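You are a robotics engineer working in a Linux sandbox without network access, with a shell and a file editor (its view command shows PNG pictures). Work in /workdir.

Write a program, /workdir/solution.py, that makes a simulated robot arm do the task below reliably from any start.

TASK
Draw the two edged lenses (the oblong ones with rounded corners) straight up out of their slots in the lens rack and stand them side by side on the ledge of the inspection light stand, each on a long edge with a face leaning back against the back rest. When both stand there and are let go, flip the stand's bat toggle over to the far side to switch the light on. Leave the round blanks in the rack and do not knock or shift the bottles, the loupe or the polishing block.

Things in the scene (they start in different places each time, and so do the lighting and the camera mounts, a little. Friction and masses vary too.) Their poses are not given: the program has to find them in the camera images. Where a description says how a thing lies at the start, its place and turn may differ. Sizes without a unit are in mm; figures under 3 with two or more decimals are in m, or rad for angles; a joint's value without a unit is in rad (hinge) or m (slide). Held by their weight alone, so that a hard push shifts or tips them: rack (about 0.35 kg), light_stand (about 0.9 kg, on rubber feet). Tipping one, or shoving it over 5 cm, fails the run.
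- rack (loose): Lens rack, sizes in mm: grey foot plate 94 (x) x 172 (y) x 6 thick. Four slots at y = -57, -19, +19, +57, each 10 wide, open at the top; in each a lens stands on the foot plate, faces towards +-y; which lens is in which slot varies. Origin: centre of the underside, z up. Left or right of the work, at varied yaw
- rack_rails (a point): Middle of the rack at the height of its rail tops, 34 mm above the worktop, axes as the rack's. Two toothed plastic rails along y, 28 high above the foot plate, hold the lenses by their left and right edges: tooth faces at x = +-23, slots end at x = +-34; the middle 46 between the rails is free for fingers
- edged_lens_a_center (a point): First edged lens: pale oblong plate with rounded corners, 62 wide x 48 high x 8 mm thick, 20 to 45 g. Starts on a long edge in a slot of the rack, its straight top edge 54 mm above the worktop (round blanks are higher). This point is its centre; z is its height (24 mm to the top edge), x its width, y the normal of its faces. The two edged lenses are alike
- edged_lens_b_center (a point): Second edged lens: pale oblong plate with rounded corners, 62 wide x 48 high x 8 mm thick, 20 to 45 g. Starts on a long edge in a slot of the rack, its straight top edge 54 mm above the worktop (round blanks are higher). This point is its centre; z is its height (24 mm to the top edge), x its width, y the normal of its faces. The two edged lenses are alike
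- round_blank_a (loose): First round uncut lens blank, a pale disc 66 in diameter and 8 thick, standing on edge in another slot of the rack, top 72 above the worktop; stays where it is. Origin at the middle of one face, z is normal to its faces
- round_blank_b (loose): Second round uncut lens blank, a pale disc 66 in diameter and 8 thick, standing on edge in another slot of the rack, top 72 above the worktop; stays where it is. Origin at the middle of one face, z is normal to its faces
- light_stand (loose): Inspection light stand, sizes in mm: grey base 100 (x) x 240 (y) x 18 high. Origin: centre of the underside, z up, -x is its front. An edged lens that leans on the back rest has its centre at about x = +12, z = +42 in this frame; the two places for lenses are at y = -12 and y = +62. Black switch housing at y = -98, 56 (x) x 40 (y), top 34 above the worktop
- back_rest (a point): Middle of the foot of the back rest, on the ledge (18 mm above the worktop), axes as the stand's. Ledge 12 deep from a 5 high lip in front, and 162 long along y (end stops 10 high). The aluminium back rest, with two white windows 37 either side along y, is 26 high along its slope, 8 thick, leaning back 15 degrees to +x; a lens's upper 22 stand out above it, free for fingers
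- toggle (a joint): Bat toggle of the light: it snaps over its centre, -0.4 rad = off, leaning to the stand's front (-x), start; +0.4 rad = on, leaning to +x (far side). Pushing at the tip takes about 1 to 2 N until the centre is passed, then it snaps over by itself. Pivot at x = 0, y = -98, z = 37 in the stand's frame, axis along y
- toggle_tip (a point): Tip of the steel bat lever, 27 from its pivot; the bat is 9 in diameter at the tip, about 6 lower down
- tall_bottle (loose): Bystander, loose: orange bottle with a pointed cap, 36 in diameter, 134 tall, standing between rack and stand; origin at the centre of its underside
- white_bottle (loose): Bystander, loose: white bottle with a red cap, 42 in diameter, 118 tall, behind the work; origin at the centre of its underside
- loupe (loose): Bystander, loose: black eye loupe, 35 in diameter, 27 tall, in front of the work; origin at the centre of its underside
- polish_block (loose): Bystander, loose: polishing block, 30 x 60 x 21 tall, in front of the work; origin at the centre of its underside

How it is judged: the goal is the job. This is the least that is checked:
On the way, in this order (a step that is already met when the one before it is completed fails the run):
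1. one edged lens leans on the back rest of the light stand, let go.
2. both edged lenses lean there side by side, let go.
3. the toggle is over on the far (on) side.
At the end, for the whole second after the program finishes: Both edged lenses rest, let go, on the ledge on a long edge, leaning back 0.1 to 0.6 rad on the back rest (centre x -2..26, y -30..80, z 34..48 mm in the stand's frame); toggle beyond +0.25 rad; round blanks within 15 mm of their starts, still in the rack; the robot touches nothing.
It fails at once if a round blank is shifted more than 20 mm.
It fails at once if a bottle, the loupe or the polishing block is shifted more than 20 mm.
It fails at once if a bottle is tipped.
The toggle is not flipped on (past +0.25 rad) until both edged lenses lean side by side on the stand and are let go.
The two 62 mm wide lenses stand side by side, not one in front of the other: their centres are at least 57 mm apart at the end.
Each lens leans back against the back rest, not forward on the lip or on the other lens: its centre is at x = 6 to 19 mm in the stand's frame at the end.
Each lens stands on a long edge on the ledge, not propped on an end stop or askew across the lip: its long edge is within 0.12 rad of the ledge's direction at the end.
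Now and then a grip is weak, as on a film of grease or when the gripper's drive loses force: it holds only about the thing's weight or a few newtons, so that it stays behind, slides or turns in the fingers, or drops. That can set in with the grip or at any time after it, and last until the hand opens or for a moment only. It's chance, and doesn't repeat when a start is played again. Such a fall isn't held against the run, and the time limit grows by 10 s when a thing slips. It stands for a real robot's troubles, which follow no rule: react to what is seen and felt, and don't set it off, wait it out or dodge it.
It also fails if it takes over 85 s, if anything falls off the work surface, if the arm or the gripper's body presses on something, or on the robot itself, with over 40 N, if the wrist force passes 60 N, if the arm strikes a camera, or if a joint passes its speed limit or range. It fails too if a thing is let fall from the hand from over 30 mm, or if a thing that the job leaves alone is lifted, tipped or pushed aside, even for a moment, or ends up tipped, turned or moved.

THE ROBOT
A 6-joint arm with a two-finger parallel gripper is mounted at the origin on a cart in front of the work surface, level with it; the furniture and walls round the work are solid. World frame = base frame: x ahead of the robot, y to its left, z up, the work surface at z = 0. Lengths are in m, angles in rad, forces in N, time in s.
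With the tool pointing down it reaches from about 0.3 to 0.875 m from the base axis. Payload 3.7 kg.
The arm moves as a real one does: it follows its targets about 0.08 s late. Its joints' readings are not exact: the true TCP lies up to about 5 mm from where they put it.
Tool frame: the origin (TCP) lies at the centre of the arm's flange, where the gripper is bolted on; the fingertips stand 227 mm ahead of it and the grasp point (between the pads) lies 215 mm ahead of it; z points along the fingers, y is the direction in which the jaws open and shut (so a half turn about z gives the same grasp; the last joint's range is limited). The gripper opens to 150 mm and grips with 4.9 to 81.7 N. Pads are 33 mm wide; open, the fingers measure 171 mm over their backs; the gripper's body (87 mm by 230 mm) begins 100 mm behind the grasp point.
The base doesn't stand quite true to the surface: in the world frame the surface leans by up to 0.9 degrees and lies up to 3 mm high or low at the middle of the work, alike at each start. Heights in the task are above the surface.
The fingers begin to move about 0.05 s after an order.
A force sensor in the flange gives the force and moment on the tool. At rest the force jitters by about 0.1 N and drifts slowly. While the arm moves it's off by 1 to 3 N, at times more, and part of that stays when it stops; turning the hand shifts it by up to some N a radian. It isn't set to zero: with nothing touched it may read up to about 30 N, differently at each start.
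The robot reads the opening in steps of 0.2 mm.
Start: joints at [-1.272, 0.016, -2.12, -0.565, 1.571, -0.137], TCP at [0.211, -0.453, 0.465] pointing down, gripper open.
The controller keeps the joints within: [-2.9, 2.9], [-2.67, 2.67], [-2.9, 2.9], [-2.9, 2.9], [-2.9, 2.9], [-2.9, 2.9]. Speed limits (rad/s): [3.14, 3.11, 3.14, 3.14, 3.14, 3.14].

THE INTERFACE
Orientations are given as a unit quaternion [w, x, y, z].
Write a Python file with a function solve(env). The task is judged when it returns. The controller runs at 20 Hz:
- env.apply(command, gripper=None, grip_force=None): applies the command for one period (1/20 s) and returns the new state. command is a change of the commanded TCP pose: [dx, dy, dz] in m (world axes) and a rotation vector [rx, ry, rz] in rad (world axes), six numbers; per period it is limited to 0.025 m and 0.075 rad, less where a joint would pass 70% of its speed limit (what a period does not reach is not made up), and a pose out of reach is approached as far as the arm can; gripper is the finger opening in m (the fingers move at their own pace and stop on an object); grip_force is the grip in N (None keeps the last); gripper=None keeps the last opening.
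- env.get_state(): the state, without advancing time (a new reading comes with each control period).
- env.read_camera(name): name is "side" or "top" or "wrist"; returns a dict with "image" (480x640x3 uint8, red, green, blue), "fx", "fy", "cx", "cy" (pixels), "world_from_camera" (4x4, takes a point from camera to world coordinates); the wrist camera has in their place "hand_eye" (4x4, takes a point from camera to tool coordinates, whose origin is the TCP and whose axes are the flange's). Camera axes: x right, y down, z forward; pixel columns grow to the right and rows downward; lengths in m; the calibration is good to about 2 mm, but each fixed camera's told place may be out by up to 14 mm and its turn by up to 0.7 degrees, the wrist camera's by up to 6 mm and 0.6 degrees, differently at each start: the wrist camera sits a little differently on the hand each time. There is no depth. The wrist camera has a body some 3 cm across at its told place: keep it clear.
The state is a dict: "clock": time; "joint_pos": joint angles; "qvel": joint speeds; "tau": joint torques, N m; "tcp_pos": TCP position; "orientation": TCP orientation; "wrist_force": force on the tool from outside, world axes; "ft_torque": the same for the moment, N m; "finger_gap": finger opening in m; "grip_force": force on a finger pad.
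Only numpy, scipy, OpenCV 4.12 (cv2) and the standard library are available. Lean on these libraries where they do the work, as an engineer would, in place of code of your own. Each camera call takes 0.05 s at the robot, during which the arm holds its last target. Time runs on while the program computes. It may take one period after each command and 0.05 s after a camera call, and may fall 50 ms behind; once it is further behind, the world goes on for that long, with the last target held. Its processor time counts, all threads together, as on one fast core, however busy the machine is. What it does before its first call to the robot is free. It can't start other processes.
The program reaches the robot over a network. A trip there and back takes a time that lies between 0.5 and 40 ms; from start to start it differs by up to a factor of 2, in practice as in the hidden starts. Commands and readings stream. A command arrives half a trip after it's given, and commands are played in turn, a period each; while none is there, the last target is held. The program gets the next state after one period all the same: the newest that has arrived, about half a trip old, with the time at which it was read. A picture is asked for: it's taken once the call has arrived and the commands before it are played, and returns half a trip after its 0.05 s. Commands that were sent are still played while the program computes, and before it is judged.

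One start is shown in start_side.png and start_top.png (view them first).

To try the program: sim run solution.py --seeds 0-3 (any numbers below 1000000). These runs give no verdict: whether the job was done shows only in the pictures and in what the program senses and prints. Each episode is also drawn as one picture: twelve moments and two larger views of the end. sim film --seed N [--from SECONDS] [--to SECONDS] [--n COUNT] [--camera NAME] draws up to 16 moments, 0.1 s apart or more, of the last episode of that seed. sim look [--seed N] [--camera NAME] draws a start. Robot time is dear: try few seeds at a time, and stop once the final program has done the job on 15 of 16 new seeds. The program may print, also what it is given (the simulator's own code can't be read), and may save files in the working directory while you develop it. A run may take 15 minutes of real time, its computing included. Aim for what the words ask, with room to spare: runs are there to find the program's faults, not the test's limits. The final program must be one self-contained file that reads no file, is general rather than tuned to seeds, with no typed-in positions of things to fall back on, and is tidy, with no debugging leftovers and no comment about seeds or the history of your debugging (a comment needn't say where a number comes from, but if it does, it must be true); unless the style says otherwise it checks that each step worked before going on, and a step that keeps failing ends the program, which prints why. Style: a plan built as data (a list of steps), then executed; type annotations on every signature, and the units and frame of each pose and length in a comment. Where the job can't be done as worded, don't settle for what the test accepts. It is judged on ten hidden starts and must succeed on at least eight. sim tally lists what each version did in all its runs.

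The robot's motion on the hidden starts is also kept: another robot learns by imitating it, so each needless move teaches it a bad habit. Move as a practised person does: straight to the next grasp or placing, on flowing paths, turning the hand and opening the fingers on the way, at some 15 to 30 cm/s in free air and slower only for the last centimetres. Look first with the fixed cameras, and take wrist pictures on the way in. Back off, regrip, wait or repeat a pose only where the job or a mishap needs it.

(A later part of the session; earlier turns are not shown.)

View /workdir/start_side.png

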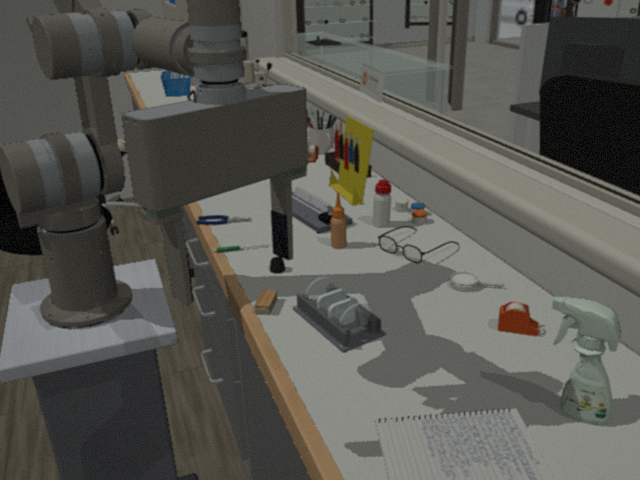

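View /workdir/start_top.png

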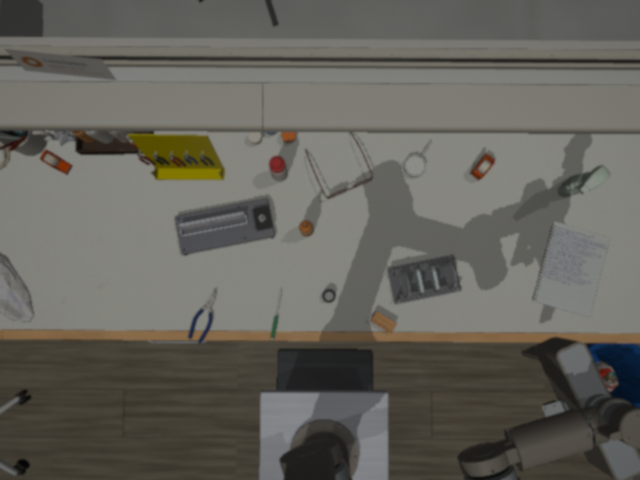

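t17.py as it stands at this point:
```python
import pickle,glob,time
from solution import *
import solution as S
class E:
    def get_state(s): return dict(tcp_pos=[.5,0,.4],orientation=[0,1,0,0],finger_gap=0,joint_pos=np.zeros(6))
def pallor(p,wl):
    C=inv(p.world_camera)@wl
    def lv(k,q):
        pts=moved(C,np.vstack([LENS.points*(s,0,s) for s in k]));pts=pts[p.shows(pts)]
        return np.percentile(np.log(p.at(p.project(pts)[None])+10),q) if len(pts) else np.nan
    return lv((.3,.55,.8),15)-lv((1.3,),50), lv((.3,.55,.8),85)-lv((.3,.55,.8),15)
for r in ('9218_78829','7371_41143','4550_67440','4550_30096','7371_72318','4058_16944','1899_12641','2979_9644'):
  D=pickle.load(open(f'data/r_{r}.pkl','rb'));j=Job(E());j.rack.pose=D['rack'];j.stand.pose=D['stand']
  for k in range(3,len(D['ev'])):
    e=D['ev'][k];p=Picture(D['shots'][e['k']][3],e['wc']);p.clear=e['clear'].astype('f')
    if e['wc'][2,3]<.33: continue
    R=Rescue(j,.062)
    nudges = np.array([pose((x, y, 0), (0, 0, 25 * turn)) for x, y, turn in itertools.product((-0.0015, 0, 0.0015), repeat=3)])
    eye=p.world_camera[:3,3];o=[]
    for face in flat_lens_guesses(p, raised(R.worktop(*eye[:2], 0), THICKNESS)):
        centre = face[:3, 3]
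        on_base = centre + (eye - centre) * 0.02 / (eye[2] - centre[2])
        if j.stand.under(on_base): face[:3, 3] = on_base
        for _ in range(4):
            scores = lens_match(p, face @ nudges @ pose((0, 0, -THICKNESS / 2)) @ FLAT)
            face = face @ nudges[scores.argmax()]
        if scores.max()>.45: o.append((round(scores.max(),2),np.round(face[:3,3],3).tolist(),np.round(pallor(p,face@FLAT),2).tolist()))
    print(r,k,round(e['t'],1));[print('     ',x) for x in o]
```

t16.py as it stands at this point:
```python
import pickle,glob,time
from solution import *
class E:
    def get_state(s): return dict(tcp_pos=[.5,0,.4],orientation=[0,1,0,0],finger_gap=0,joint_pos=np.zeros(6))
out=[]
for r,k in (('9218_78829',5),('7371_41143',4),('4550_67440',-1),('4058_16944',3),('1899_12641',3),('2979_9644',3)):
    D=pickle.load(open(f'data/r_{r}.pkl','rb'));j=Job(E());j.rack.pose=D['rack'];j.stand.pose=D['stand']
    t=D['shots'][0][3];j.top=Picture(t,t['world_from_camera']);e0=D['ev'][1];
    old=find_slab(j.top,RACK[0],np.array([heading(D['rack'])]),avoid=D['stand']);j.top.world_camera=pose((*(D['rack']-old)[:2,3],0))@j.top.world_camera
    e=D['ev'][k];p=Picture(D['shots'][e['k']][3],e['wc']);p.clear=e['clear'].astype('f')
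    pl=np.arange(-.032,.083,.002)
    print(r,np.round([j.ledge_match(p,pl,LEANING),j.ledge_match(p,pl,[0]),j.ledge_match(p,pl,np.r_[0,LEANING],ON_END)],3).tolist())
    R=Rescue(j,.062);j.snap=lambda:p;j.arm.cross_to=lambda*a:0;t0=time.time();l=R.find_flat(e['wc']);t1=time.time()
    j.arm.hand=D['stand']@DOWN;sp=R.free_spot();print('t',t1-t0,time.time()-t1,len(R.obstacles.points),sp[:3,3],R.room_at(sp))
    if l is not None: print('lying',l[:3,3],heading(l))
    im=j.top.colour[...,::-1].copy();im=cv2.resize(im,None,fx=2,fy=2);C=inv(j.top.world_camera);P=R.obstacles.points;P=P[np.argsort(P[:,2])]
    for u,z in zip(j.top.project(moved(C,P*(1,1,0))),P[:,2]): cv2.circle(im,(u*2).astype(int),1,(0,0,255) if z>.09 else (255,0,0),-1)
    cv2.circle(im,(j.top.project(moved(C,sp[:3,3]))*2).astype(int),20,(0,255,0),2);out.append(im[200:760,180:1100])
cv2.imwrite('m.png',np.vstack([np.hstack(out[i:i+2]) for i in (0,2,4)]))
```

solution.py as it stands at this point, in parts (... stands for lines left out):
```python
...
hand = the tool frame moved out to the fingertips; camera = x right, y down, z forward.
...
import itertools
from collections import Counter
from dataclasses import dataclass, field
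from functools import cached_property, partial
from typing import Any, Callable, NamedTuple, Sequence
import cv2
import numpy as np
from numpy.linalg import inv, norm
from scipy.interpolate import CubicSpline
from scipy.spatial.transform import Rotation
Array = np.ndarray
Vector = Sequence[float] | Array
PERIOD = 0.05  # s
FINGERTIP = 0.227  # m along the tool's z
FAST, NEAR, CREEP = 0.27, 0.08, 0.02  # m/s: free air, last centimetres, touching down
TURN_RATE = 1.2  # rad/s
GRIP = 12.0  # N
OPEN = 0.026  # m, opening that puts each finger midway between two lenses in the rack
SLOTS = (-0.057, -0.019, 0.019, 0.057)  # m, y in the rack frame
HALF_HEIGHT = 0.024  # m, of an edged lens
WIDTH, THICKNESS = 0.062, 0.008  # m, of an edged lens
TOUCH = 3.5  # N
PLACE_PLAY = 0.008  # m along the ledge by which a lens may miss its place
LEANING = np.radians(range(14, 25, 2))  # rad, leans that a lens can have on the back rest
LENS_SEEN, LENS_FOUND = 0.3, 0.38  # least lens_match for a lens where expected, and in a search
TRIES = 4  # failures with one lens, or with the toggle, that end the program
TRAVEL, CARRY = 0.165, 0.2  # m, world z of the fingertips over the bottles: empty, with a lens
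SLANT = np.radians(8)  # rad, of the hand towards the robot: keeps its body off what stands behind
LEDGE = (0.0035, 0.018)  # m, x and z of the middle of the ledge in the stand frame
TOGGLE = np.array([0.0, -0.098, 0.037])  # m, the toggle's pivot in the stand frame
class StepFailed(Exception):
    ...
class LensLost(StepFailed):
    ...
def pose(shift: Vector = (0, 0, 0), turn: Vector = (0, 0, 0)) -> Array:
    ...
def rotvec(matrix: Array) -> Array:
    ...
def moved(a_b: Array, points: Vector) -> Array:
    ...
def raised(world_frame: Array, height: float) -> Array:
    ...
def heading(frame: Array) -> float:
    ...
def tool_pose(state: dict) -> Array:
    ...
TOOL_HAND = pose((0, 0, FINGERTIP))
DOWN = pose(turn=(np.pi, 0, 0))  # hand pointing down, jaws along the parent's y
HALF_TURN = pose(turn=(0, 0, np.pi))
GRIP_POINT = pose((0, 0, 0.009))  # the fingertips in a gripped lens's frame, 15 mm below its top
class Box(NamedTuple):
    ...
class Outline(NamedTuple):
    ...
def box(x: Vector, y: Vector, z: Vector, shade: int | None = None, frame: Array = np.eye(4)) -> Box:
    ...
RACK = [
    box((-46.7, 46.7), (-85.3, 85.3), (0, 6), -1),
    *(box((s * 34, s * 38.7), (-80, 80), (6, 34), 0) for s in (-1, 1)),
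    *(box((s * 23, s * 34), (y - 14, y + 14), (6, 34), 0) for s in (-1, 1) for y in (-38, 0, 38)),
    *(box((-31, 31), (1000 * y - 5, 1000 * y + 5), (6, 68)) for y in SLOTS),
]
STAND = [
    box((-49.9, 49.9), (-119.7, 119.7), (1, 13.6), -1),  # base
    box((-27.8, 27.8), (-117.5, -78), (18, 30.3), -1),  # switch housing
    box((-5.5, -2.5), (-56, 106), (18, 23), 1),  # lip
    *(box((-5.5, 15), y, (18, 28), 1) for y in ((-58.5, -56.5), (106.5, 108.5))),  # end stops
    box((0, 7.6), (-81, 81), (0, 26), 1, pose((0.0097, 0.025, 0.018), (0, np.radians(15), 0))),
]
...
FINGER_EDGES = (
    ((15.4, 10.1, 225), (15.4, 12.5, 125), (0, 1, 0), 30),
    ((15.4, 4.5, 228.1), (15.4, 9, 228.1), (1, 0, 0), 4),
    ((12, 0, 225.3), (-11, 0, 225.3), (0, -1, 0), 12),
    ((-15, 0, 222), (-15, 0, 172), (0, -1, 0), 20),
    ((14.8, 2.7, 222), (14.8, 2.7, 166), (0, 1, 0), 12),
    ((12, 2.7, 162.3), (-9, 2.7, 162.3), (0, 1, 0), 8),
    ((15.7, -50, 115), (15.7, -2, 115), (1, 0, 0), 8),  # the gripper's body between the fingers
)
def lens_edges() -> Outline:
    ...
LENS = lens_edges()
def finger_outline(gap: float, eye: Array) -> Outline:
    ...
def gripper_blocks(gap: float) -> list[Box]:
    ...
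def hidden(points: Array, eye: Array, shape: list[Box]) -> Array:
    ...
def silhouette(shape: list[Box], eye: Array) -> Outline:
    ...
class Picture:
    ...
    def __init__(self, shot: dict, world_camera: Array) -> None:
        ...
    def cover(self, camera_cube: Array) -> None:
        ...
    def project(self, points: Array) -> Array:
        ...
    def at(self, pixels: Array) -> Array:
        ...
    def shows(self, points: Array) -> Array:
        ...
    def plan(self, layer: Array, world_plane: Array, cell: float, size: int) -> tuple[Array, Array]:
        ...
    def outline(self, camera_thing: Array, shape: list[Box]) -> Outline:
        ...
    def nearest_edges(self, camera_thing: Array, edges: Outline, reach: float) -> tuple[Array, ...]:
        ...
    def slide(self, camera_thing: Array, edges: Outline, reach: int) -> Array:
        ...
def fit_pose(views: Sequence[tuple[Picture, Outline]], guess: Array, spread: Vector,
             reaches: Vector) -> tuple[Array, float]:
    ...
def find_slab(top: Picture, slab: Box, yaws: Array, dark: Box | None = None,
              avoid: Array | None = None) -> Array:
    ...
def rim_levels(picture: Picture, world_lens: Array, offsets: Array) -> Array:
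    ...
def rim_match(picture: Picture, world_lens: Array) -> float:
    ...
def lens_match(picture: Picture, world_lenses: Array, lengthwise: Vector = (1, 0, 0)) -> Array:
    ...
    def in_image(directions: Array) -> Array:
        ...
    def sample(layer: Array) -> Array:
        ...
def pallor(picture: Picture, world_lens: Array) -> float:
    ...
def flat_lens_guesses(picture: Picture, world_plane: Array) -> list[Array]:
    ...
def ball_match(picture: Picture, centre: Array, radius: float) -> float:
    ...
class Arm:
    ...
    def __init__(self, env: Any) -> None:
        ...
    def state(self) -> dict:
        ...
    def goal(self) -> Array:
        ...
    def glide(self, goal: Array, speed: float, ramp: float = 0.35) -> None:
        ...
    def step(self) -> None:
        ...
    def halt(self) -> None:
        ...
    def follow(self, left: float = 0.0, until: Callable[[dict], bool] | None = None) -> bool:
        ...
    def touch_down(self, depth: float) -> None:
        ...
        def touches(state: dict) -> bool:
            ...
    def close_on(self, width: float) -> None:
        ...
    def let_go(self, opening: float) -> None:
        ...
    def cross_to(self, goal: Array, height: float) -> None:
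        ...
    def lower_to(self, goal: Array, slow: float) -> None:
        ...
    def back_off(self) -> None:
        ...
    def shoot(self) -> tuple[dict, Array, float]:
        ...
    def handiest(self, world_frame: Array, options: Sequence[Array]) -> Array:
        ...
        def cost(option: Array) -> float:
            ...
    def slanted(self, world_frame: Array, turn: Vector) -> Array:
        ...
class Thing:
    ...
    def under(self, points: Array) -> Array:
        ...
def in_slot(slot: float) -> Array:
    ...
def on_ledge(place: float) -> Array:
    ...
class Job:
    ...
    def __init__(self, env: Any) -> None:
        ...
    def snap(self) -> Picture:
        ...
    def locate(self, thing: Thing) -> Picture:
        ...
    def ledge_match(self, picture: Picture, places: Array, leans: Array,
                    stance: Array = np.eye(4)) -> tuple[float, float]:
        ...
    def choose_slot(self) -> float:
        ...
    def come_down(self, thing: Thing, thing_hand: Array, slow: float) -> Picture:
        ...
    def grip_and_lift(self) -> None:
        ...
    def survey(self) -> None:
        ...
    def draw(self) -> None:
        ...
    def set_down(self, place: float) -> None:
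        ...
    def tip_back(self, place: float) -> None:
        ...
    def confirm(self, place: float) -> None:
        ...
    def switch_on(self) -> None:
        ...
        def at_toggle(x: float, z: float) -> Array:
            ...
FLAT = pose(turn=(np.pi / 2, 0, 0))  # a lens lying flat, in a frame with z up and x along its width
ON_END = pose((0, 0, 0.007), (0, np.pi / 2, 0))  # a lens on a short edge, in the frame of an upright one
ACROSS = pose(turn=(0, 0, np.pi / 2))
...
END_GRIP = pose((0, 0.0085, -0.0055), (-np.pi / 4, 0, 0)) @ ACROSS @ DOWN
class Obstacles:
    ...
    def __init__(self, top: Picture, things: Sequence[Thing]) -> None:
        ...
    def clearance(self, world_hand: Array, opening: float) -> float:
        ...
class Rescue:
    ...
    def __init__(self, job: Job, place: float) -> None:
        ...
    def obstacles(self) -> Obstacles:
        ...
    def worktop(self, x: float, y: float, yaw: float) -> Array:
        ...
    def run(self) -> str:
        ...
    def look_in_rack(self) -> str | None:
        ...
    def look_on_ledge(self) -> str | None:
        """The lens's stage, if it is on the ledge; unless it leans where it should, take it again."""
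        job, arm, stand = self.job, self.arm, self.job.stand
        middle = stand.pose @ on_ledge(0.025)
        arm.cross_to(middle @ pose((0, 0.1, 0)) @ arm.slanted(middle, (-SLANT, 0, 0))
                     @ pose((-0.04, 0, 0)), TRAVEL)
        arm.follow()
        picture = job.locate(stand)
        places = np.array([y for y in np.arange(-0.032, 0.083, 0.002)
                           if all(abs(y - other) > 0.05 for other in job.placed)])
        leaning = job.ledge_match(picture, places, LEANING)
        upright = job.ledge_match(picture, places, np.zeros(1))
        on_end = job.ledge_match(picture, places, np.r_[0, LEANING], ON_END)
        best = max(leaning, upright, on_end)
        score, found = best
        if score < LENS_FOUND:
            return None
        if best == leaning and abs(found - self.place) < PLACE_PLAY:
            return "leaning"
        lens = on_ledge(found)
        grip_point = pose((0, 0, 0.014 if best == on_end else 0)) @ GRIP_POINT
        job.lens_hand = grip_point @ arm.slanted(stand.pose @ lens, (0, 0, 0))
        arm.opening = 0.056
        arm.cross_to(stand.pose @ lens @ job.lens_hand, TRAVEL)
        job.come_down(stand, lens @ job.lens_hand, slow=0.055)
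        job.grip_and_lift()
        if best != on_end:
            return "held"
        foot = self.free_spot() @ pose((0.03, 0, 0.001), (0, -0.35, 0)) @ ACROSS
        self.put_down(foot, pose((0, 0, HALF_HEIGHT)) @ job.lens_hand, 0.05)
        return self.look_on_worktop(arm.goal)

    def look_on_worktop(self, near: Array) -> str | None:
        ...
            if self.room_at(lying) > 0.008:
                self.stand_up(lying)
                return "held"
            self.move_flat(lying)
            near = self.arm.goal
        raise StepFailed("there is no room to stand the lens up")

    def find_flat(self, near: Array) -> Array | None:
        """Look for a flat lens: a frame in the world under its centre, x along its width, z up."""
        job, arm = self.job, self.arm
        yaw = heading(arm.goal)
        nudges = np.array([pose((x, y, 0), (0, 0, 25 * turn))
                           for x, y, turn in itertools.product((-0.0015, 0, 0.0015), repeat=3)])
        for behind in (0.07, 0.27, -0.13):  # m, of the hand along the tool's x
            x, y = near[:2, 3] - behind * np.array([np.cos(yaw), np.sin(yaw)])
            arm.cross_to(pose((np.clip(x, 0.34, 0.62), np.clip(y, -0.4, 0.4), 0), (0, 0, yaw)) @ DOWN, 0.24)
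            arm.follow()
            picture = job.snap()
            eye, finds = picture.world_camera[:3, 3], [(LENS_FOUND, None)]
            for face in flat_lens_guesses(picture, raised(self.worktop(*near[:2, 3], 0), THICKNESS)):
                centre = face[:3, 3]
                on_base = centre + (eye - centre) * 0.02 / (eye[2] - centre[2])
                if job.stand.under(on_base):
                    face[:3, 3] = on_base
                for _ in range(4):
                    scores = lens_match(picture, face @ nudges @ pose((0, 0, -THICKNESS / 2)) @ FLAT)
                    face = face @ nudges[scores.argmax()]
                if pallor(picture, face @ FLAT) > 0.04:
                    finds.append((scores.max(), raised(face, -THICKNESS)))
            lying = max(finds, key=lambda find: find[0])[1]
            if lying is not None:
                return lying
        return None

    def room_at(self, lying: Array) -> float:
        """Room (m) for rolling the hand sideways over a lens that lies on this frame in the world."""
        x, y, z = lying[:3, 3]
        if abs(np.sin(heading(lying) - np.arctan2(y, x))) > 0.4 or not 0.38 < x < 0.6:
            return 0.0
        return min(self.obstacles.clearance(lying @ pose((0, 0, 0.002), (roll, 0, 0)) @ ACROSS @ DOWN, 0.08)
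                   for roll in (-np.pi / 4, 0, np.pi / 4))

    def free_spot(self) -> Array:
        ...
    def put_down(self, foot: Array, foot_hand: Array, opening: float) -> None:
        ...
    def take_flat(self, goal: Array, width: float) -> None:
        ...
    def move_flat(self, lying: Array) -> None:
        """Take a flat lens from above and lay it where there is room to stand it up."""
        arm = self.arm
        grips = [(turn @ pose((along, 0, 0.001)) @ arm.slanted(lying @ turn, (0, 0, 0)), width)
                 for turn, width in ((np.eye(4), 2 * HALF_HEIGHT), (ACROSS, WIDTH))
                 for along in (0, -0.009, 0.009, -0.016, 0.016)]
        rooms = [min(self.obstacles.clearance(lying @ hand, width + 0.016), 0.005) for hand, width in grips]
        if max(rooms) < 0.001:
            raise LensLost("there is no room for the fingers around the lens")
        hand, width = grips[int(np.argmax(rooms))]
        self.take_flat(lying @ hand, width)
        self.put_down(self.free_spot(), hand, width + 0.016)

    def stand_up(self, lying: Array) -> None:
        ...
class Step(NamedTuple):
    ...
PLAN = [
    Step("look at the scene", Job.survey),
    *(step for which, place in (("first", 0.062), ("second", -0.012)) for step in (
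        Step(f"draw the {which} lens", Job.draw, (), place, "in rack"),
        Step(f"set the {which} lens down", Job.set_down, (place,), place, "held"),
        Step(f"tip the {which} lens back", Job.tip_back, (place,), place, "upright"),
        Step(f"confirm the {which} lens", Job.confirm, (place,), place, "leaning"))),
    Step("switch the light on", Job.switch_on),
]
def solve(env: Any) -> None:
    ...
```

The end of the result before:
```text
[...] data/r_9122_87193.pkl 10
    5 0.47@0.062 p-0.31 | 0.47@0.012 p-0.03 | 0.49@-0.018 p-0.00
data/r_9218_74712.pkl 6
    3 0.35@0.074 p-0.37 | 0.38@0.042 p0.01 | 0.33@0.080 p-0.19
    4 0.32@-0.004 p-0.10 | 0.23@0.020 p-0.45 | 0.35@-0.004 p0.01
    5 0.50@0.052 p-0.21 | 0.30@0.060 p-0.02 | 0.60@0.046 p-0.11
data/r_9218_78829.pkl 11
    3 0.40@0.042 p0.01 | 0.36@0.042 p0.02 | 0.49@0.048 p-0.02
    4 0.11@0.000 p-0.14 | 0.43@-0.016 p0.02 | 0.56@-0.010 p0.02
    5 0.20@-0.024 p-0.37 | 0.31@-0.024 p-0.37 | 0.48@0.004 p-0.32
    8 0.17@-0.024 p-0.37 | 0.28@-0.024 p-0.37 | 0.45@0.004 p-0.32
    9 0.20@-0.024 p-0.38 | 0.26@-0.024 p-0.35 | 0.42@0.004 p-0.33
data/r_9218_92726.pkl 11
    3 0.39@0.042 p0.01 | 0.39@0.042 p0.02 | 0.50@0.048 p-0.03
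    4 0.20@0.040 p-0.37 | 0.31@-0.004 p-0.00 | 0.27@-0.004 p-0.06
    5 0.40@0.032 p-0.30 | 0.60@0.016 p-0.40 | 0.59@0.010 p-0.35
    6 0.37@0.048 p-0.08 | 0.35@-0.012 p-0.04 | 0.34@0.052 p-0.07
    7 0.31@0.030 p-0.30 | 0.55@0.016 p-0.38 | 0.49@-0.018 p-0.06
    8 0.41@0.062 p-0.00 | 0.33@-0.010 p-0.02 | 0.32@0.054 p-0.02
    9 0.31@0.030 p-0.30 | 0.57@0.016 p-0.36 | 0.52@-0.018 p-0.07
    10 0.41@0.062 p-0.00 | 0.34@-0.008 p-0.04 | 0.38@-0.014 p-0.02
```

```bash
cd /workdir && python3 - <<'E'
s=open('solution.py').read()
a=s.index("    def find_flat(self");b=s.index("    def room_at(")
s=s[:a]+'''    def flat_in(self, picture: Picture) -> Array | None:
        """A flat lens in a picture: a frame in the world under it, x along its width, z up."""
        eye, finds = picture.world_camera[:3, 3], [(LENS_FOUND, None)]
        nudges = np.array([pose((x, y, 0), (0, 0, 25 * turn))
                           for x, y, turn in itertools.product((-0.0015, 0, 0.0015), repeat=3)])
        for face in flat_lens_guesses(picture, raised(self.worktop(*eye[:2], 0), THICKNESS)):
            centre = face[:3, 3]
            on_base = centre + (eye - centre) * 0.02 / (eye[2] - centre[2])
            if self.job.stand.under(on_base):
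                face[:3, 3] = on_base
            for _ in range(4):
                scores = lens_match(picture, face @ nudges @ pose((0, 0, -THICKNESS / 2)) @ FLAT)
                face = face @ nudges[scores.argmax()]
            if pallor(picture, face @ FLAT) > 0.04:
                finds.append((scores.max(), raised(face, -THICKNESS)))
        print("flat", [(round(a, 2), b is not None and np.round(b[:3, 3], 3)) for a, b in finds])
        return max(finds, key=lambda find: find[0])[1]

    def find_flat(self, near: Array) -> Array | None:
        """Look from above for a flat lens around a pose in the world; its frame as in flat_in."""
        yaw = heading(self.arm.goal)
        for behind in (0.07, 0.27, -0.13):  # m, of the hand along the tool's x
            spot = near[:2, 3] - behind * np.array([np.cos(yaw), np.sin(yaw)])
            spot = np.clip(spot, (0.34, -0.4), (0.62, 0.4))
            self.arm.cross_to(pose((*spot, 0), (0, 0, yaw)) @ DOWN, 0.24)
            self.arm.follow()
            lying = self.flat_in(self.job.snap())
            if lying is not None:
                return lying
        return None

'''+s[b:]
s=s.replace('''        if score < LENS_FOUND:
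            return None
        if best == leaning and abs(found - self.place) < PLACE_PLAY:
            return "leaning"
''','''        if best == leaning and score > LENS_SEEN and abs(found - self.place) < PLACE_PLAY:
            return "leaning"
        if score < LENS_FOUND or self.flat_in(picture) is not None:
            return None
''')
s=s.replace('''        grips = [(turn @ pose((along, 0, 0.001)) @ arm.slanted(lying @ turn, (0, 0, 0)), width)
                 for turn, width in ((np.eye(4), 2 * HALF_HEIGHT), (ACROSS, WIDTH))
                 for along in (0, -0.009, 0.009, -0.016, 0.016)]
''','''        grips = [(turn @ pose((along, 0, 0.001 + 0.015 * abs(tilt)))
                  @ arm.slanted(lying @ turn, (0, tilt, 0)), width)
                 for tilt in (0, -0.3, 0.3) for along in (0, -0.009, 0.009, -0.016, 0.016)
                 for turn, width in ((np.eye(4), 2 * HALF_HEIGHT), (ACROSS, WIDTH))]
''')
open('solution.py','w').write(s)
E
cat > t16.py <<'E'
import pickle,glob,time
from solution import *
class E:
    def get_state(s): return dict(tcp_pos=[.5,0,.4],orientation=[0,1,0,0],finger_gap=0,joint_pos=np.zeros(6))
out=[]
for r,k in (('4550_30096',7),('7371_41143',4),('7371_72318',5)):
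    D=pickle.load(open(f'data/r_{r}.pkl','rb'));j=Job(E());j.rack.pose=D['rack'];j.stand.pose=D['stand']
    t=D['shots'][0][3];j.top=Picture(t,t['world_from_camera']);
    old=find_slab(j.top,RACK[0],np.array([heading(D['rack'])]),avoid=D['stand']);j.top.world_camera=pose((*(D['rack']-old)[:2,3],0))@j.top.world_camera
    e=D['ev'][k];p=Picture(D['shots'][e['k']][3],e['wc']);p.clear=e['clear'].astype('f')
    R=Rescue(j,.062);t0=time.time();lying=R.flat_in(p);print(time.time()-t0);arm=j.arm
    for tilt in (0,-.3,.3):
      for turn, width in ((np.eye(4), 2 * HALF_HEIGHT), (ACROSS, WIDTH)):
        print(tilt,width,[round(1000*R.obstacles.clearance(lying@turn @ pose((along, 0, 0.001 + 0.015 * abs(tilt)))@ arm.slanted(lying @ turn, (0, tilt, 0)),width+.016)) for along in (0, -0.009, 0.009, -0.016, 0.016)])
    j.arm.hand=lying@DOWN;sp=R.free_spot();print(sp[:3,3],R.room_at(sp))
    im=j.top.colour[...,::-1].copy();im=cv2.resize(im,None,fx=2,fy=2);C=inv(j.top.world_camera);P=R.obstacles.points;P=P[np.argsort(P[:,2])]
    for u,z in zip(j.top.project(moved(C,P*(1,1,0))),P[:,2]): cv2.circle(im,(u*2).astype(int),1,(0,0,255) if z>.09 else (255,0,0),-1)
    for u in j.top.project(moved(C@lying@FLAT,LENS.points)): cv2.circle(im,(u*2).astype(int),1,(0,150,0),-1)
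    cv2.circle(im,(j.top.project(moved(C,sp[:3,3]))*2).astype(int),20,(0,255,0),2);out.append(im[200:760,180:1100])
cv2.imwrite('m.png',np.vstack(out))
E
python3 t16.py
```

View /workdir/m.png

```text
flat [(0.38, False), (np.float64(0.57), array([0.551, 0.016, 0.001]))]
0.3119192123413086
0 0.048 [0, 0, 0, 0, 0]
0 0.062 [0, 0, 0, 0, 0]
-0.3 0.048 [0, 0, 0, 0, 0]
-0.3 0.062 [0, 0, 0, 0, 0]
0.3 0.048 [0, 0, 0, 0, 0]
0.3 0.062 [0, 0, 1, 0, 2]
[0.4        0.39       0.00244198] 0.02778493473692423
flat [(0.38, False), (np.float64(0.84), array([0.542, 0.214, 0.02 ]))]
0.30122876167297363
0 0.048 [0, 4, 0, 7, 0]
0 0.062 [0, 0, 0, 0, 0]
-0.3 0.048 [6, 7, 3, 7, 1]
-0.3 0.062 [0, 0, 0, 0, 0]
0.3 0.048 [0, 4, 0, 6, 0]
0.3 0.062 [0, 0, 0, 0, 0]
[0.43       0.36       0.00116868] 0.02521340021761024
flat [(0.38, False), (np.float64(0.78), array([0.668, 0.234, 0.001]))]
0.3036155700683594
0 0.048 [0, 0, 0, 0, 0]
0 0.062 [0, 0, 0, 0, 0]
-0.3 0.048 [0, 0, 0, 0, 0]
-0.3 0.062 [0, 0, 0, 0, 0]
0.3 0.048 [0, 0, 0, 0, 0]
0.3 0.062 [0, 0, 0, 0, 0]
[0.43       0.36       0.00122808] 0.025245288393016898
```

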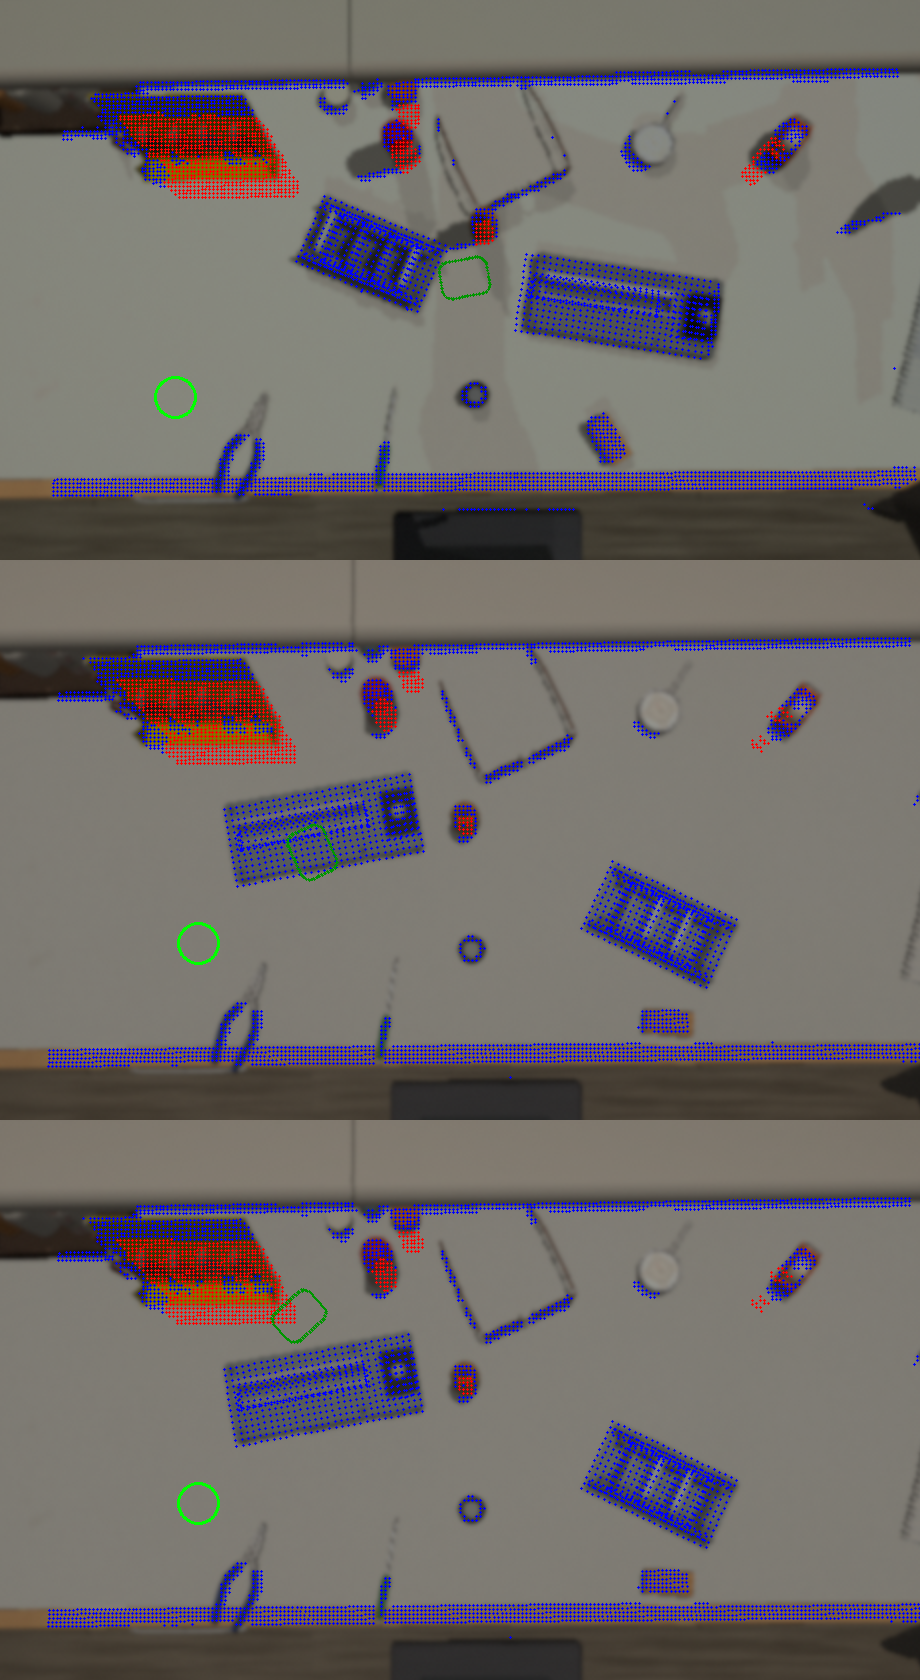

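```bash
cd /workdir && cat solution.py wrap.py hook.py > dev.py && echo "2.9" > data/hookq && sim run dev.py --seeds 209 2>&1 | tail -50
```

```text
seed 209: ran (45.8 s, 2.01 s of it while the program computed)
  peaks (forces smoothed over 0.04 s; joint_speed as a share of its limit): {'wrist_N': 29.94, 'joint_speed': 0.5}
  printed:
    HOOK delay 2.9
    Could not set the first lens down: the lens slipped out of the fingers.
         let go 6.72 [  3.6  61.2 137.5] dF -1.4
         ledge 6 [ 0.162 -0.024]
         ledge 1 [ 0.217 -0.022]
         ledge 7 [ 0.117 -0.028]
    flat [(0.38, False)]
    flat [(0.38, False), (np.float64(0.66), array([0.556, 0.37 , 0.002]))]
         let go 17.10 [-111.3  179.     5.6] dF 14.9
    flat [(0.38, False), (np.float64(0.57), array([0.431, 0.361, 0.002]))]
         let go 24.93 [-114.3  187.5   19.2] dF 6.6
         let go 31.93 [ 3.9 62.3 52.1] dF 7.1
         ledge 6 [0.435 0.062]
         let go 41.22 [  4.2 -12.6  51.6] dF 11.7
         ledge 6 [ 0.37  -0.012]
         ball_match 0.94
    Both lenses lean on the back rest and the light is on.
    rims [-0.65, 1.0, 1.0, 0.55, 1.0, 1.0] merit [8.02 9.11]
    saved 7371_48184 stand [0.572 0.203] 0.17 rack [ 0.447 -0.219] -0.46 q6max 1.95
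seed 209 drawn, picture: /workdir/pics/film_34_209.png
1 run
```

```bash
cd /workdir && sim film --seed 209 --from 13 --to 29 --n 16 --camera wrist; python3 - <<'E'
import pickle,numpy as np
from solution import *
D=pickle.load(open('data/r_7371_48184.pkl','rb'))
for s,c,g,f in D['log']:
    if 11<s['clock']<28 and (round(s['clock']*20)%2==0):
        h=tool_pose(s)@TOOL_HAND
        print('%.2f'%s['clock'],np.round(h[:3,3]*1000,1),np.round(s['wrist_force'],1),'%.1f %.1f'%(s['finger_gap']*1000,s['grip_force']),np.round(s['joint_pos'][3:],2))
E
```

```text
picture: /workdir/pics/part_2_209.png
11.21 [514.8 399.3 240.8] [-1.9 -0.1 -6.6] 26.0 0.0 [-0.47  1.57  1.95]
11.31 [515.1 399.1 240.6] [-2.   0.3 -6.4] 30.8 0.0 [-0.47  1.57  1.95]
11.41 [517.6 396.7 237.7] [-2.3 -0.9 -5.2] 46.6 0.0 [-0.47  1.55  1.94]
11.51 [524.2 391.7 227.3] [-2.8 -1.4 -5.2] 64.1 0.0 [-0.47  1.51  1.93]
11.61 [534.4 384.4 208.7] [-1.9 -0.3 -6.1] 75.9 0.0 [-0.48  1.44  1.91]
11.71 [545.  376.8 186.1] [-2.1  0.2 -6.5] 77.7 0.0 [-0.5   1.36  1.89]
11.81 [553.2 372.  162.6] [-2.2  0.7 -6.8] 78.1 0.0 [-0.53  1.31  1.88]
11.91 [556.7 369.9 137. ] [-0.9  0.1 -6.3] 78.1 0.0 [-0.59  1.29  1.88]
12.01 [556.9 368.9 109.8] [-1.9 -0.3 -7.2] 78.1 0.0 [-0.65  1.28  1.87]
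12.11 [556.7 368.5  82.6] [-2.  -1.3 -7.8] 78.1 0.0 [-0.72  1.28  1.87]
12.21 [556.1 368.1  58.1] [-2.8 -0.3 -8.1] 78.1 0.0 [-0.78  1.28  1.87]
12.31 [555.6 367.8  40.6] [-2.3 -0.5 -8.8] 78.1 0.0 [-0.82  1.28  1.87]
12.41 [556.1 368.1  30.6] [-2.1 -0.5 -8.2] 78.1 0.0 [-0.84  1.28  1.87]
12.51 [556.9 368.7  23.7] [-2.7 -0.4 -7. ] 78.1 0.0 [-0.86  1.28  1.87]
12.61 [556.7 368.8  16.9] [-2.4  0.  -7.5] 78.1 0.0 [-0.88  1.28  1.87]
12.71 [556.2 368.8  12.3] [-1.7 -0.6 -7.2] 78.1 0.0 [-0.89  1.28  1.87]
12.81 [556.3 369.   10.3] [-1.8 -0.9 -6.7] 78.1 0.0 [-0.89  1.28  1.87]
12.91 [556.5 369.2   8.7] [-1.7 -0.2 -7.2] 78.1 0.0 [-0.9   1.28  1.87]
13.01 [556.5 369.2   6.7] [-3.  -0.4 -1.6] 78.1 2.9 [-0.9   1.28  1.87]
13.11 [556.8 369.3   6.3] [-14.1  -6.3  12.1] 77.9 9.5 [-0.9   1.28  1.87]
13.21 [556.7 369.3   6.6] [-6.5 -2.8 -0. ] 77.9 3.4 [-0.9   1.28  1.87]
13.31 [556.3 369.    7.4] [-1.7 -0.4 -7.3] 77.7 0.0 [-0.9   1.28  1.87]
13.41 [556.1 368.9   7.7] [-1.5 -0.1 -7.1] 65.7 0.0 [-0.9   1.28  1.87]
13.51 [556.  368.8   7.7] [-1.7 -0.1 -7.4] 61.6 11.9 [-0.9   1.28  1.87]
14.20 [556.5 368.6   8.5] [-2.1 -0.3 -8. ] 61.6 11.9 [-0.9   1.28  1.87]
14.30 [556.1 368.4   9.5] [-1.6  0.  -8.3] 61.6 11.9 [-0.89  1.28  1.87]
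14.40 [555.3 367.7  17. ] [-2.2  0.3 -9.4] 61.6 11.9 [-0.87  1.28  1.87]
14.50 [555.2 367.7  36.4] [-1.8 -0.2 -8.4] 61.6 11.9 [-0.83  1.28  1.87]
14.60 [556.1 368.3  64.2] [-1.7 -0.7 -7.7] 61.6 11.9 [-0.77  1.28  1.87]
14.70 [556.8 368.7  93.3] [-2.3  0.5 -7.3] 61.6 11.9 [-0.7   1.28  1.87]
14.80 [556.8 368.7 121.1] [-3.5 -1.8 -7.3] 61.6 11.9 [-0.63  1.28  1.87]
14.90 [556.7 368.7 148.6] [-0.7 -0.6 -8.5] 61.6 11.9 [-0.56  1.28  1.87]
15.00 [556.2 368.4 175.2] [-0.9 -0.1 -7.1] 61.6 11.9 [-0.5   1.28  1.87]
15.10 [549.4 368.1 195.8] [ 0.6  0.2 -5.7] 61.6 11.9 [-0.47  1.28  1.85]
15.20 [529.4 366.6 203.6] [-1.   0.3 -6.7] 61.6 11.9 [-0.5   1.27  1.8 ]
15.30 [500.7 363.9 202.9] [-2.  -0.1 -8.8] 61.6 11.9 [-0.55  1.27  1.74]
15.40 [471.8 361.6 201.6] [-3.  -1.3 -9.6] 61.6 11.9 [-0.61  1.27  1.68]
15.50 [448.3 360.5 198.4] [-3.3 -1.8 -6.1] 61.6 11.9 [-0.68  1.27  1.63]
15.60 [435.1 360.3 186. ] [-4.1 -1.1 -5.8] 61.6 11.9 [-0.75  1.27  1.61]
15.70 [431.8 360.3 162.4] [-4.1 -0.6 -7.4] 61.6 11.9 [-0.84  1.27  1.6 ]
15.80 [431.5 360.1 132.9] [-2.1 -0.2 -7.5] 61.6 11.9 [-0.93  1.27  1.6 ]
15.90 [431.4 360.  103.7] [-2.   0.5 -7. ] 61.6 11.9 [-1.02  1.27  1.6 ]
16.00 [431.1 359.7  76.3] [-2.7  0.9 -8.2] 61.6 11.9 [-1.11  1.27  1.6 ]
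16.10 [430.4 359.2  54.2] [-2.7 -0.2 -8.8] 61.6 11.9 [-1.17  1.27  1.6 ]
16.20 [430.4 359.1  41. ] [-3.   0.3 -8. ] 61.6 11.9 [-1.21  1.27  1.6 ]
16.30 [431.1 359.8  33.8] [-2.7 -0.2 -7. ] 61.6 11.9 [-1.24  1.27  1.6 ]
16.40 [431.4 360.   27. ] [-2.3 -0.2 -7.1] 61.6 11.9 [-1.26  1.27  1.6 ]
16.50 [430.9 359.6  20. ] [-2.8 -1.2 -7.8] 61.6 11.9 [-1.28  1.27  1.6 ]
16.60 [430.5 359.3  15.5] [-3.2 -0.2 -8.1] 61.6 11.9 [-1.29  1.27  1.6 ]
16.70 [430.7 359.4  13.3] [-2.6 -0.4 -6.9] 61.6 11.9 [-1.3   1.27  1.6 ]
16.80 [430.7 359.6  11.6] [-2.6 -0.8 -7.8] 61.6 11.9 [-1.31  1.27  1.6 ]
16.90 [430.6 359.6   9.5] [-2.4 -0.4 -7.3] 61.6 11.9 [-1.31  1.27  1.6 ]
17.00 [430.4 359.6   7.3] [-2.5  0.3 -7. ] 61.6 11.9 [-1.32  1.27  1.6 ]
17.10 [430.9 359.7   5.9] [-6.8 -1.8  7.4] 61.6 12.2 [-1.33  1.27  1.6 ]
17.20 [431.8 360.1   5.5] [-1.2  0.2 -0.8] 61.9 2.7 [-1.33  1.27  1.6 ]
17.30 [431.2 359.7   4.6] [-14.9  -8.9  17.8] 65.8 12.5 [-1.33  1.27  1.6 ]
17.40 [431.1 359.6   4.6] [-16.3 -10.5  14.5] 66.2 11.0 [-1.33  1.27  1.6 ]
17.50 [428.9 358.    5.9] [-3.2 -0.1 -9.1] 74.3 0.0 [-1.32  1.27  1.6 ]
17.60 [428.  357.7  17.2] [-3.  -0.4 -8.9] 77.5 0.0 [-1.28  1.27  1.6 ]
17.70 [428.3 358.   40.3] [-3.5 -0.6 -8. ] 77.9 0.0 [-1.21  1.27  1.6 ]
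17.80 [429.2 358.8  68.2] [-3.5  0.  -6.7] 78.1 0.0 [-1.13  1.27  1.6 ]
17.90 [429.6 359.2  95.5] [-4.2 -0.9 -7. ] 78.1 0.0 [-1.04  1.27  1.6 ]
18.00 [429.7 359.3 122.1] [-2.6 -1.1 -7.5] 78.1 0.0 [-0.95  1.27  1.6 ]
18.10 [429.7 359.3 148.5] [-3.  -0.8 -6.9] 78.1 0.0 [-0.87  1.27  1.6 ]
18.20 [429.8 359.4 174.9] [-3.2 -1.1 -7.8] 78.1 0.0 [-0.78  1.27  1.6 ]
18.30 [429.7 359.8 201.1] [-3.5 -0.4 -6.8] 78.1 0.0 [-0.69  1.27  1.6 ]
18.40 [426.7 363.6 224.1] [-1.4 -0.6 -6.4] 78.1 0.0 [-0.62  1.29  1.59]
18.50 [417.4 372.9 237.6] [-2.2 -0.1 -4.9] 78.1 0.0 [-0.57  1.36  1.58]
18.60 [403.1 385.4 241.2] [-1.7 -0.  -6.8] 78.1 0.0 [-0.55  1.45  1.57]
18.70 [391.7 395.  241.2] [-2.3 -0.8 -7. ] 78.1 0.0 [-0.55  1.53  1.56]
19.28 [385.2 399.5 240.5] [-2.4 -0.3 -7.1] 78.1 0.0 [-0.54  1.57  1.55]
19.38 [385.2 399.6 240.5] [-2.4 -0.  -7.2] 78.1 0.0 [-0.54  1.57  1.55]
19.48 [385.7 399.6 239.7] [-3.4  1.4 -5.5] 78.1 0.0 [-0.55  1.59  1.54]
19.58 [388.8 397.9 234.8] [-4.2  2.2 -5.9] 78.1 0.0 [-0.56  1.66  1.5 ]
19.68 [394.4 392.8 224.7] [-4.  -0.5 -7. ] 78.1 0.0 [-0.58  1.76  1.44]
19.78 [401.6 386.5 212.7] [-2.4 -1.5 -5.4] 78.1 0.0 [-0.58  1.87  1.37]
19.88 [408.8 380.7 201.1] [-2.4 -0.6 -5.3] 78.1 0.0 [-0.57  1.99  1.29]
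19.98 [414.8 374.9 188.7] [-2.7  0.2 -6.3] 78.1 0.0 [-0.52  2.09  1.21]
20.08 [421.6 369.6 176.3] [-2.6 -1.1 -5.4] 78.1 0.0 [-0.47  2.18  1.12]
20.18 [427.9 365.7 160.7] [-1.2 -1.5 -4.5] 78.1 0.0 [-0.44  2.24  1.06]
20.28 [430.5 364.1 139.1] [-2.1 -0.8 -4.9] 78.1 0.0 [-0.47  2.27  1.03]
20.38 [430.  364.3 113.9] [-2.6 -0.9 -6.1] 78.1 0.0 [-0.54  2.27  1.02]
20.48 [429.1 364.2  88.1] [-1.5 -0.9 -6.9] 78.1 0.0 [-0.61  2.27  1.02]
20.58 [428.4 364.   65.1] [-2.5 -0.9 -6.7] 78.1 0.0 [-0.68  2.27  1.02]
20.68 [427.9 363.9  49. ] [-2.9 -0.4 -6.6] 78.1 0.0 [-0.72  2.27  1.02]
20.78 [428.3 364.1  39.7] [-2.1 -0.5 -5.3] 78.1 0.0 [-0.75  2.27  1.02]
20.88 [429.1 364.7  33.1] [-2.2 -0.9 -5.3] 78.1 0.0 [-0.77  2.27  1.02]
20.98 [428.8 365.   26.2] [-3.  -1.  -5.5] 78.1 0.0 [-0.79  2.27  1.02]
21.08 [428.2 365.   20.5] [-2.  -0.9 -6.3] 78.1 0.0 [-0.8   2.27  1.02]
21.18 [428.  365.1  17.5] [-3.1 -0.5 -5.3] 78.1 0.0 [-0.81  2.27  1.02]
21.28 [428.3 365.3  15.8] [-3.1 -0.3 -5.6] 78.1 0.0 [-0.82  2.27  1.02]
21.38 [428.3 365.3  13.9] [-2.2 -0.8 -5.6] 78.1 0.0 [-0.82  2.27  1.02]
21.48 [428.6 365.7  12.7] [ -9.8 -12.5  13.2] 77.9 9.8 [-0.83  2.28  1.02]
21.58 [428.6 365.8  12.6] [-10.8 -14.8  15.6] 77.9 11.0 [-0.83  2.28  1.02]
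21.68 [428.4 365.4  13.4] [-3.9 -2.6 -4.2] 77.9 1.0 [-0.83  2.28  1.02]
21.78 [428.4 365.3  14. ] [-2.5 -0.8 -6.5] 73.1 0.0 [-0.82  2.27  1.02]
21.88 [428.2 365.2  14. ] [-2.1 -0.8 -6. ] 61.8 11.9 [-0.82  2.27  1.02]
21.98 [428.1 365.1  14. ] [-2.5 -1.  -6.3] 61.8 11.9 [-0.82  2.27  1.02]
22.08 [428.  365.   14.2] [-2.2 -1.1 -6.8] 61.8 11.9 [-0.82  2.27  1.02]
22.18 [427.6 364.9  15.8] [-2.5 -1.1 -7.1] 61.8 11.9 [-0.82  2.27  1.02]
22.28 [427.5 364.9  21.6] [-2.8 -0.  -7.2] 61.8 11.9 [-0.8   2.27  1.02]
22.38 [428.1 365.   32.2] [-2.7 -0.9 -6.6] 61.8 11.9 [-0.77  2.27  1.02]
22.48 [429.  365.3  44.1] [-3.2 -0.8 -5.7] 61.8 11.9 [-0.74  2.27  1.02]
22.58 [430.3 365.1  52.5] [-2.  -0.5 -5.2] 61.8 11.9 [-0.73  2.27  1.03]
22.68 [430.9 364.5  55.1] [-1.2 -0.7 -6.4] 61.8 11.9 [-0.77  2.24  1.06]
22.78 [430.1 364.   54.5] [-2.  -1.1 -6.5] 61.8 11.9 [-0.85  2.17  1.13]
22.88 [428.8 364.3  53.8] [-2.8 -1.  -6.3] 61.8 11.9 [-0.94  2.07  1.2 ]
22.98 [428.2 364.9  53.7] [-1.9 -0.2 -5.6] 61.8 11.9 [-1.02  1.97  1.28]
23.08 [428.  365.3  53.6] [-2.2 -0.5 -6.6] 61.8 11.9 [-1.08  1.85  1.35]
23.18 [427.8 365.6  53.5] [-2.5 -0.1 -7.2] 61.8 11.9 [-1.13  1.74  1.41]
23.28 [427.9 366.   54.2] [-1.9 -0.5 -7.2] 61.8 11.9 [-1.15  1.62  1.47]
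23.38 [427.1 365.9  53.9] [-1.9 -0.9 -6.5] 61.8 11.9 [-1.16  1.5   1.53]
23.48 [427.3 366.5  54.1] [-2.4 -1.5 -7.4] 61.8 11.9 [-1.16  1.38  1.59]
23.58 [427.1 366.9  53.9] [-1.9 -0.6 -7.8] 61.8 11.9 [-1.14  1.26  1.65]
23.68 [426.8 367.1  53.5] [-2.6 -0.2 -8.2] 61.8 11.9 [-1.11  1.14  1.72]
23.78 [426.5 367.3  53.1] [-2.7 -1.2 -6.5] 61.8 11.9 [-1.05  1.03  1.79]
23.88 [425.9 367.9  52.6] [-1.7 -0.8 -8.1] 61.8 11.9 [-0.98  0.93  1.86]
23.98 [425.4 369.   52. ] [-2.5 -0.5 -8.3] 61.8 11.9 [-0.92  0.86  1.91]
24.08 [425.4 369.4  51.7] [-3.1 -0.5 -8.1] 61.8 11.9 [-0.89  0.83  1.94]
24.18 [425.8 368.5  50.8] [-2.3 -1.2 -7.7] 61.8 11.9 [-0.89  0.82  1.94]
24.28 [426.4 368.5  46.9] [-2.5 -1.1 -7.6] 61.8 11.9 [-0.9   0.82  1.94]
24.38 [426.5 368.2  39.2] [-2.4 -0.5 -7.7] 61.8 11.9 [-0.92  0.82  1.94]
24.48 [426.  367.3  30.7] [-2.  -1.  -8.4] 61.8 11.9 [-0.93  0.82  1.94]
24.58 [425.8 367.   25.6] [-2.3 -0.6 -8. ] 61.8 11.9 [-0.95  0.82  1.94]
24.68 [426.  367.2  23.5] [-2.6 -1.2 -8.8] 61.8 11.9 [-0.95  0.82  1.94]
24.78 [426.2 367.5  22.1] [-2.7 -1.  -8. ] 61.8 11.9 [-0.96  0.82  1.94]
24.88 [426.2 367.5  20.3] [-2.6 -0.5 -7.4] 61.8 11.9 [-0.96  0.82  1.94]
24.98 [427.1 367.5  19.3] [-4.9 -2.2  3. ] 61.8 12.0 [-0.97  0.82  1.94]
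25.08 [426.4 367.6  17.3] [-2.8 -0.5 -7.7] 66.6 0.0 [-0.97  0.82  1.94]
25.18 [426.2 367.4  16.7] [-2.4 -0.9 -7.2] 79.1 0.0 [-0.97  0.82  1.94]
25.28 [425.9 367.1  17.3] [-2.1 -0.7 -8.2] 81.6 0.0 [-0.97  0.82  1.94]
25.38 [425.3 366.2  24.9] [-2.2 -0.7 -9.7] 82.0 0.0 [-0.94  0.82  1.94]
25.48 [425.  365.8  44.6] [ -2.5  -1.2 -10. ] 82.0 0.0 [-0.89  0.82  1.94]
25.58 [425.9 367.3  71.8] [-3.4 -1.1 -7.9] 82.0 0.0 [-0.83  0.82  1.93]
25.68 [427.7 369.9  94.5] [-2.1 -1.1 -7. ] 82.0 0.0 [-0.83  0.83  1.87]
25.78 [428.1 370.  103.4] [-2.8 -1.2 -6.9] 82.0 0.0 [-0.9   0.85  1.76]
25.88 [427.2 368.  102.5] [-2.9 -0.8 -8.5] 82.0 0.0 [-1.01  0.88  1.6 ]
25.98 [426.9 366.4 101.3] [-2.9 -0.6 -8.1] 82.0 0.0 [-1.12  0.93  1.45]
26.08 [427.1 365.8 100.5] [-3.6 -0.5 -7.8] 82.0 0.0 [-1.21  0.98  1.3 ]
26.18 [427.5 365.2 100.1] [-3.4 -0.7 -7.9] 82.0 0.0 [-1.28  1.03  1.15]
26.28 [427.9 364.8 100.1] [-3.7 -0.7 -7.5] 82.0 0.0 [-1.33  1.09  1.01]
26.38 [428.3 364.3 100. ] [-3.6 -1.  -7.7] 82.0 0.0 [-1.36  1.15  0.87]
26.48 [428.8 363.9 100.1] [-3.8 -1.1 -8. ] 82.0 0.0 [-1.36  1.22  0.73]
26.58 [429.4 363.6 100.5] [-4.2 -1.5 -6.5] 82.0 0.0 [-1.35  1.28  0.6 ]
26.68 [429.3 362.7 100.1] [-4.4 -1.5 -7. ] 82.0 0.0 [-1.32  1.34  0.47]
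26.78 [429.7 362.3 100.1] [-4.9 -1.2 -7.6] 82.0 0.0 [-1.28  1.4   0.34]
26.88 [430.2 361.9 100.2] [-3.4 -1.  -6.7] 82.0 0.0 [-1.21  1.46  0.22]
26.98 [430.7 361.5 100.4] [-3.8 -1.7 -6.3] 77.2 0.0 [-1.14  1.51  0.09]
27.08 [431.8 361.2 101.1] [-3.  -2.4 -6.3] 61.4 0.0 [-1.07  1.54 -0.01]
27.18 [432.8 361.2 101.7] [-3.7 -2.5 -7.7] 43.9 0.0 [-1.02  1.56 -0.06]
27.28 [432.4 361.2 101.4] [-3.6 -2.3 -6.8] 37.0 0.0 [-1.01  1.57 -0.08]
27.38 [432.1 361.4 100.5] [-4.  -2.5 -5.6] 36.1 0.0 [-1.01  1.57 -0.08]
27.48 [432.8 361.9  94.6] [-3.8 -2.2 -5.8] 35.9 0.0 [-1.04  1.57 -0.08]
27.58 [432.1 361.4  81.8] [-4.  -2.5 -6.7] 35.9 0.0 [-1.08  1.57 -0.08]
27.68 [431.1 360.8  69. ] [-3.4 -2.2 -7.9] 35.9 0.0 [-1.11  1.57 -0.08]
27.78 [431.1 360.8  60.1] [-3.8 -2.1 -7. ] 35.9 0.0 [-1.14  1.57 -0.08]
27.88 [431.7 361.2  52.8] [-3.2 -1.7 -5.9] 35.9 0.0 [-1.17  1.57 -0.08]
27.98 [431.8 361.3  45.1] [-3.1 -2.3 -6.2] 35.9 0.0 [-1.19  1.57 -0.08]
```

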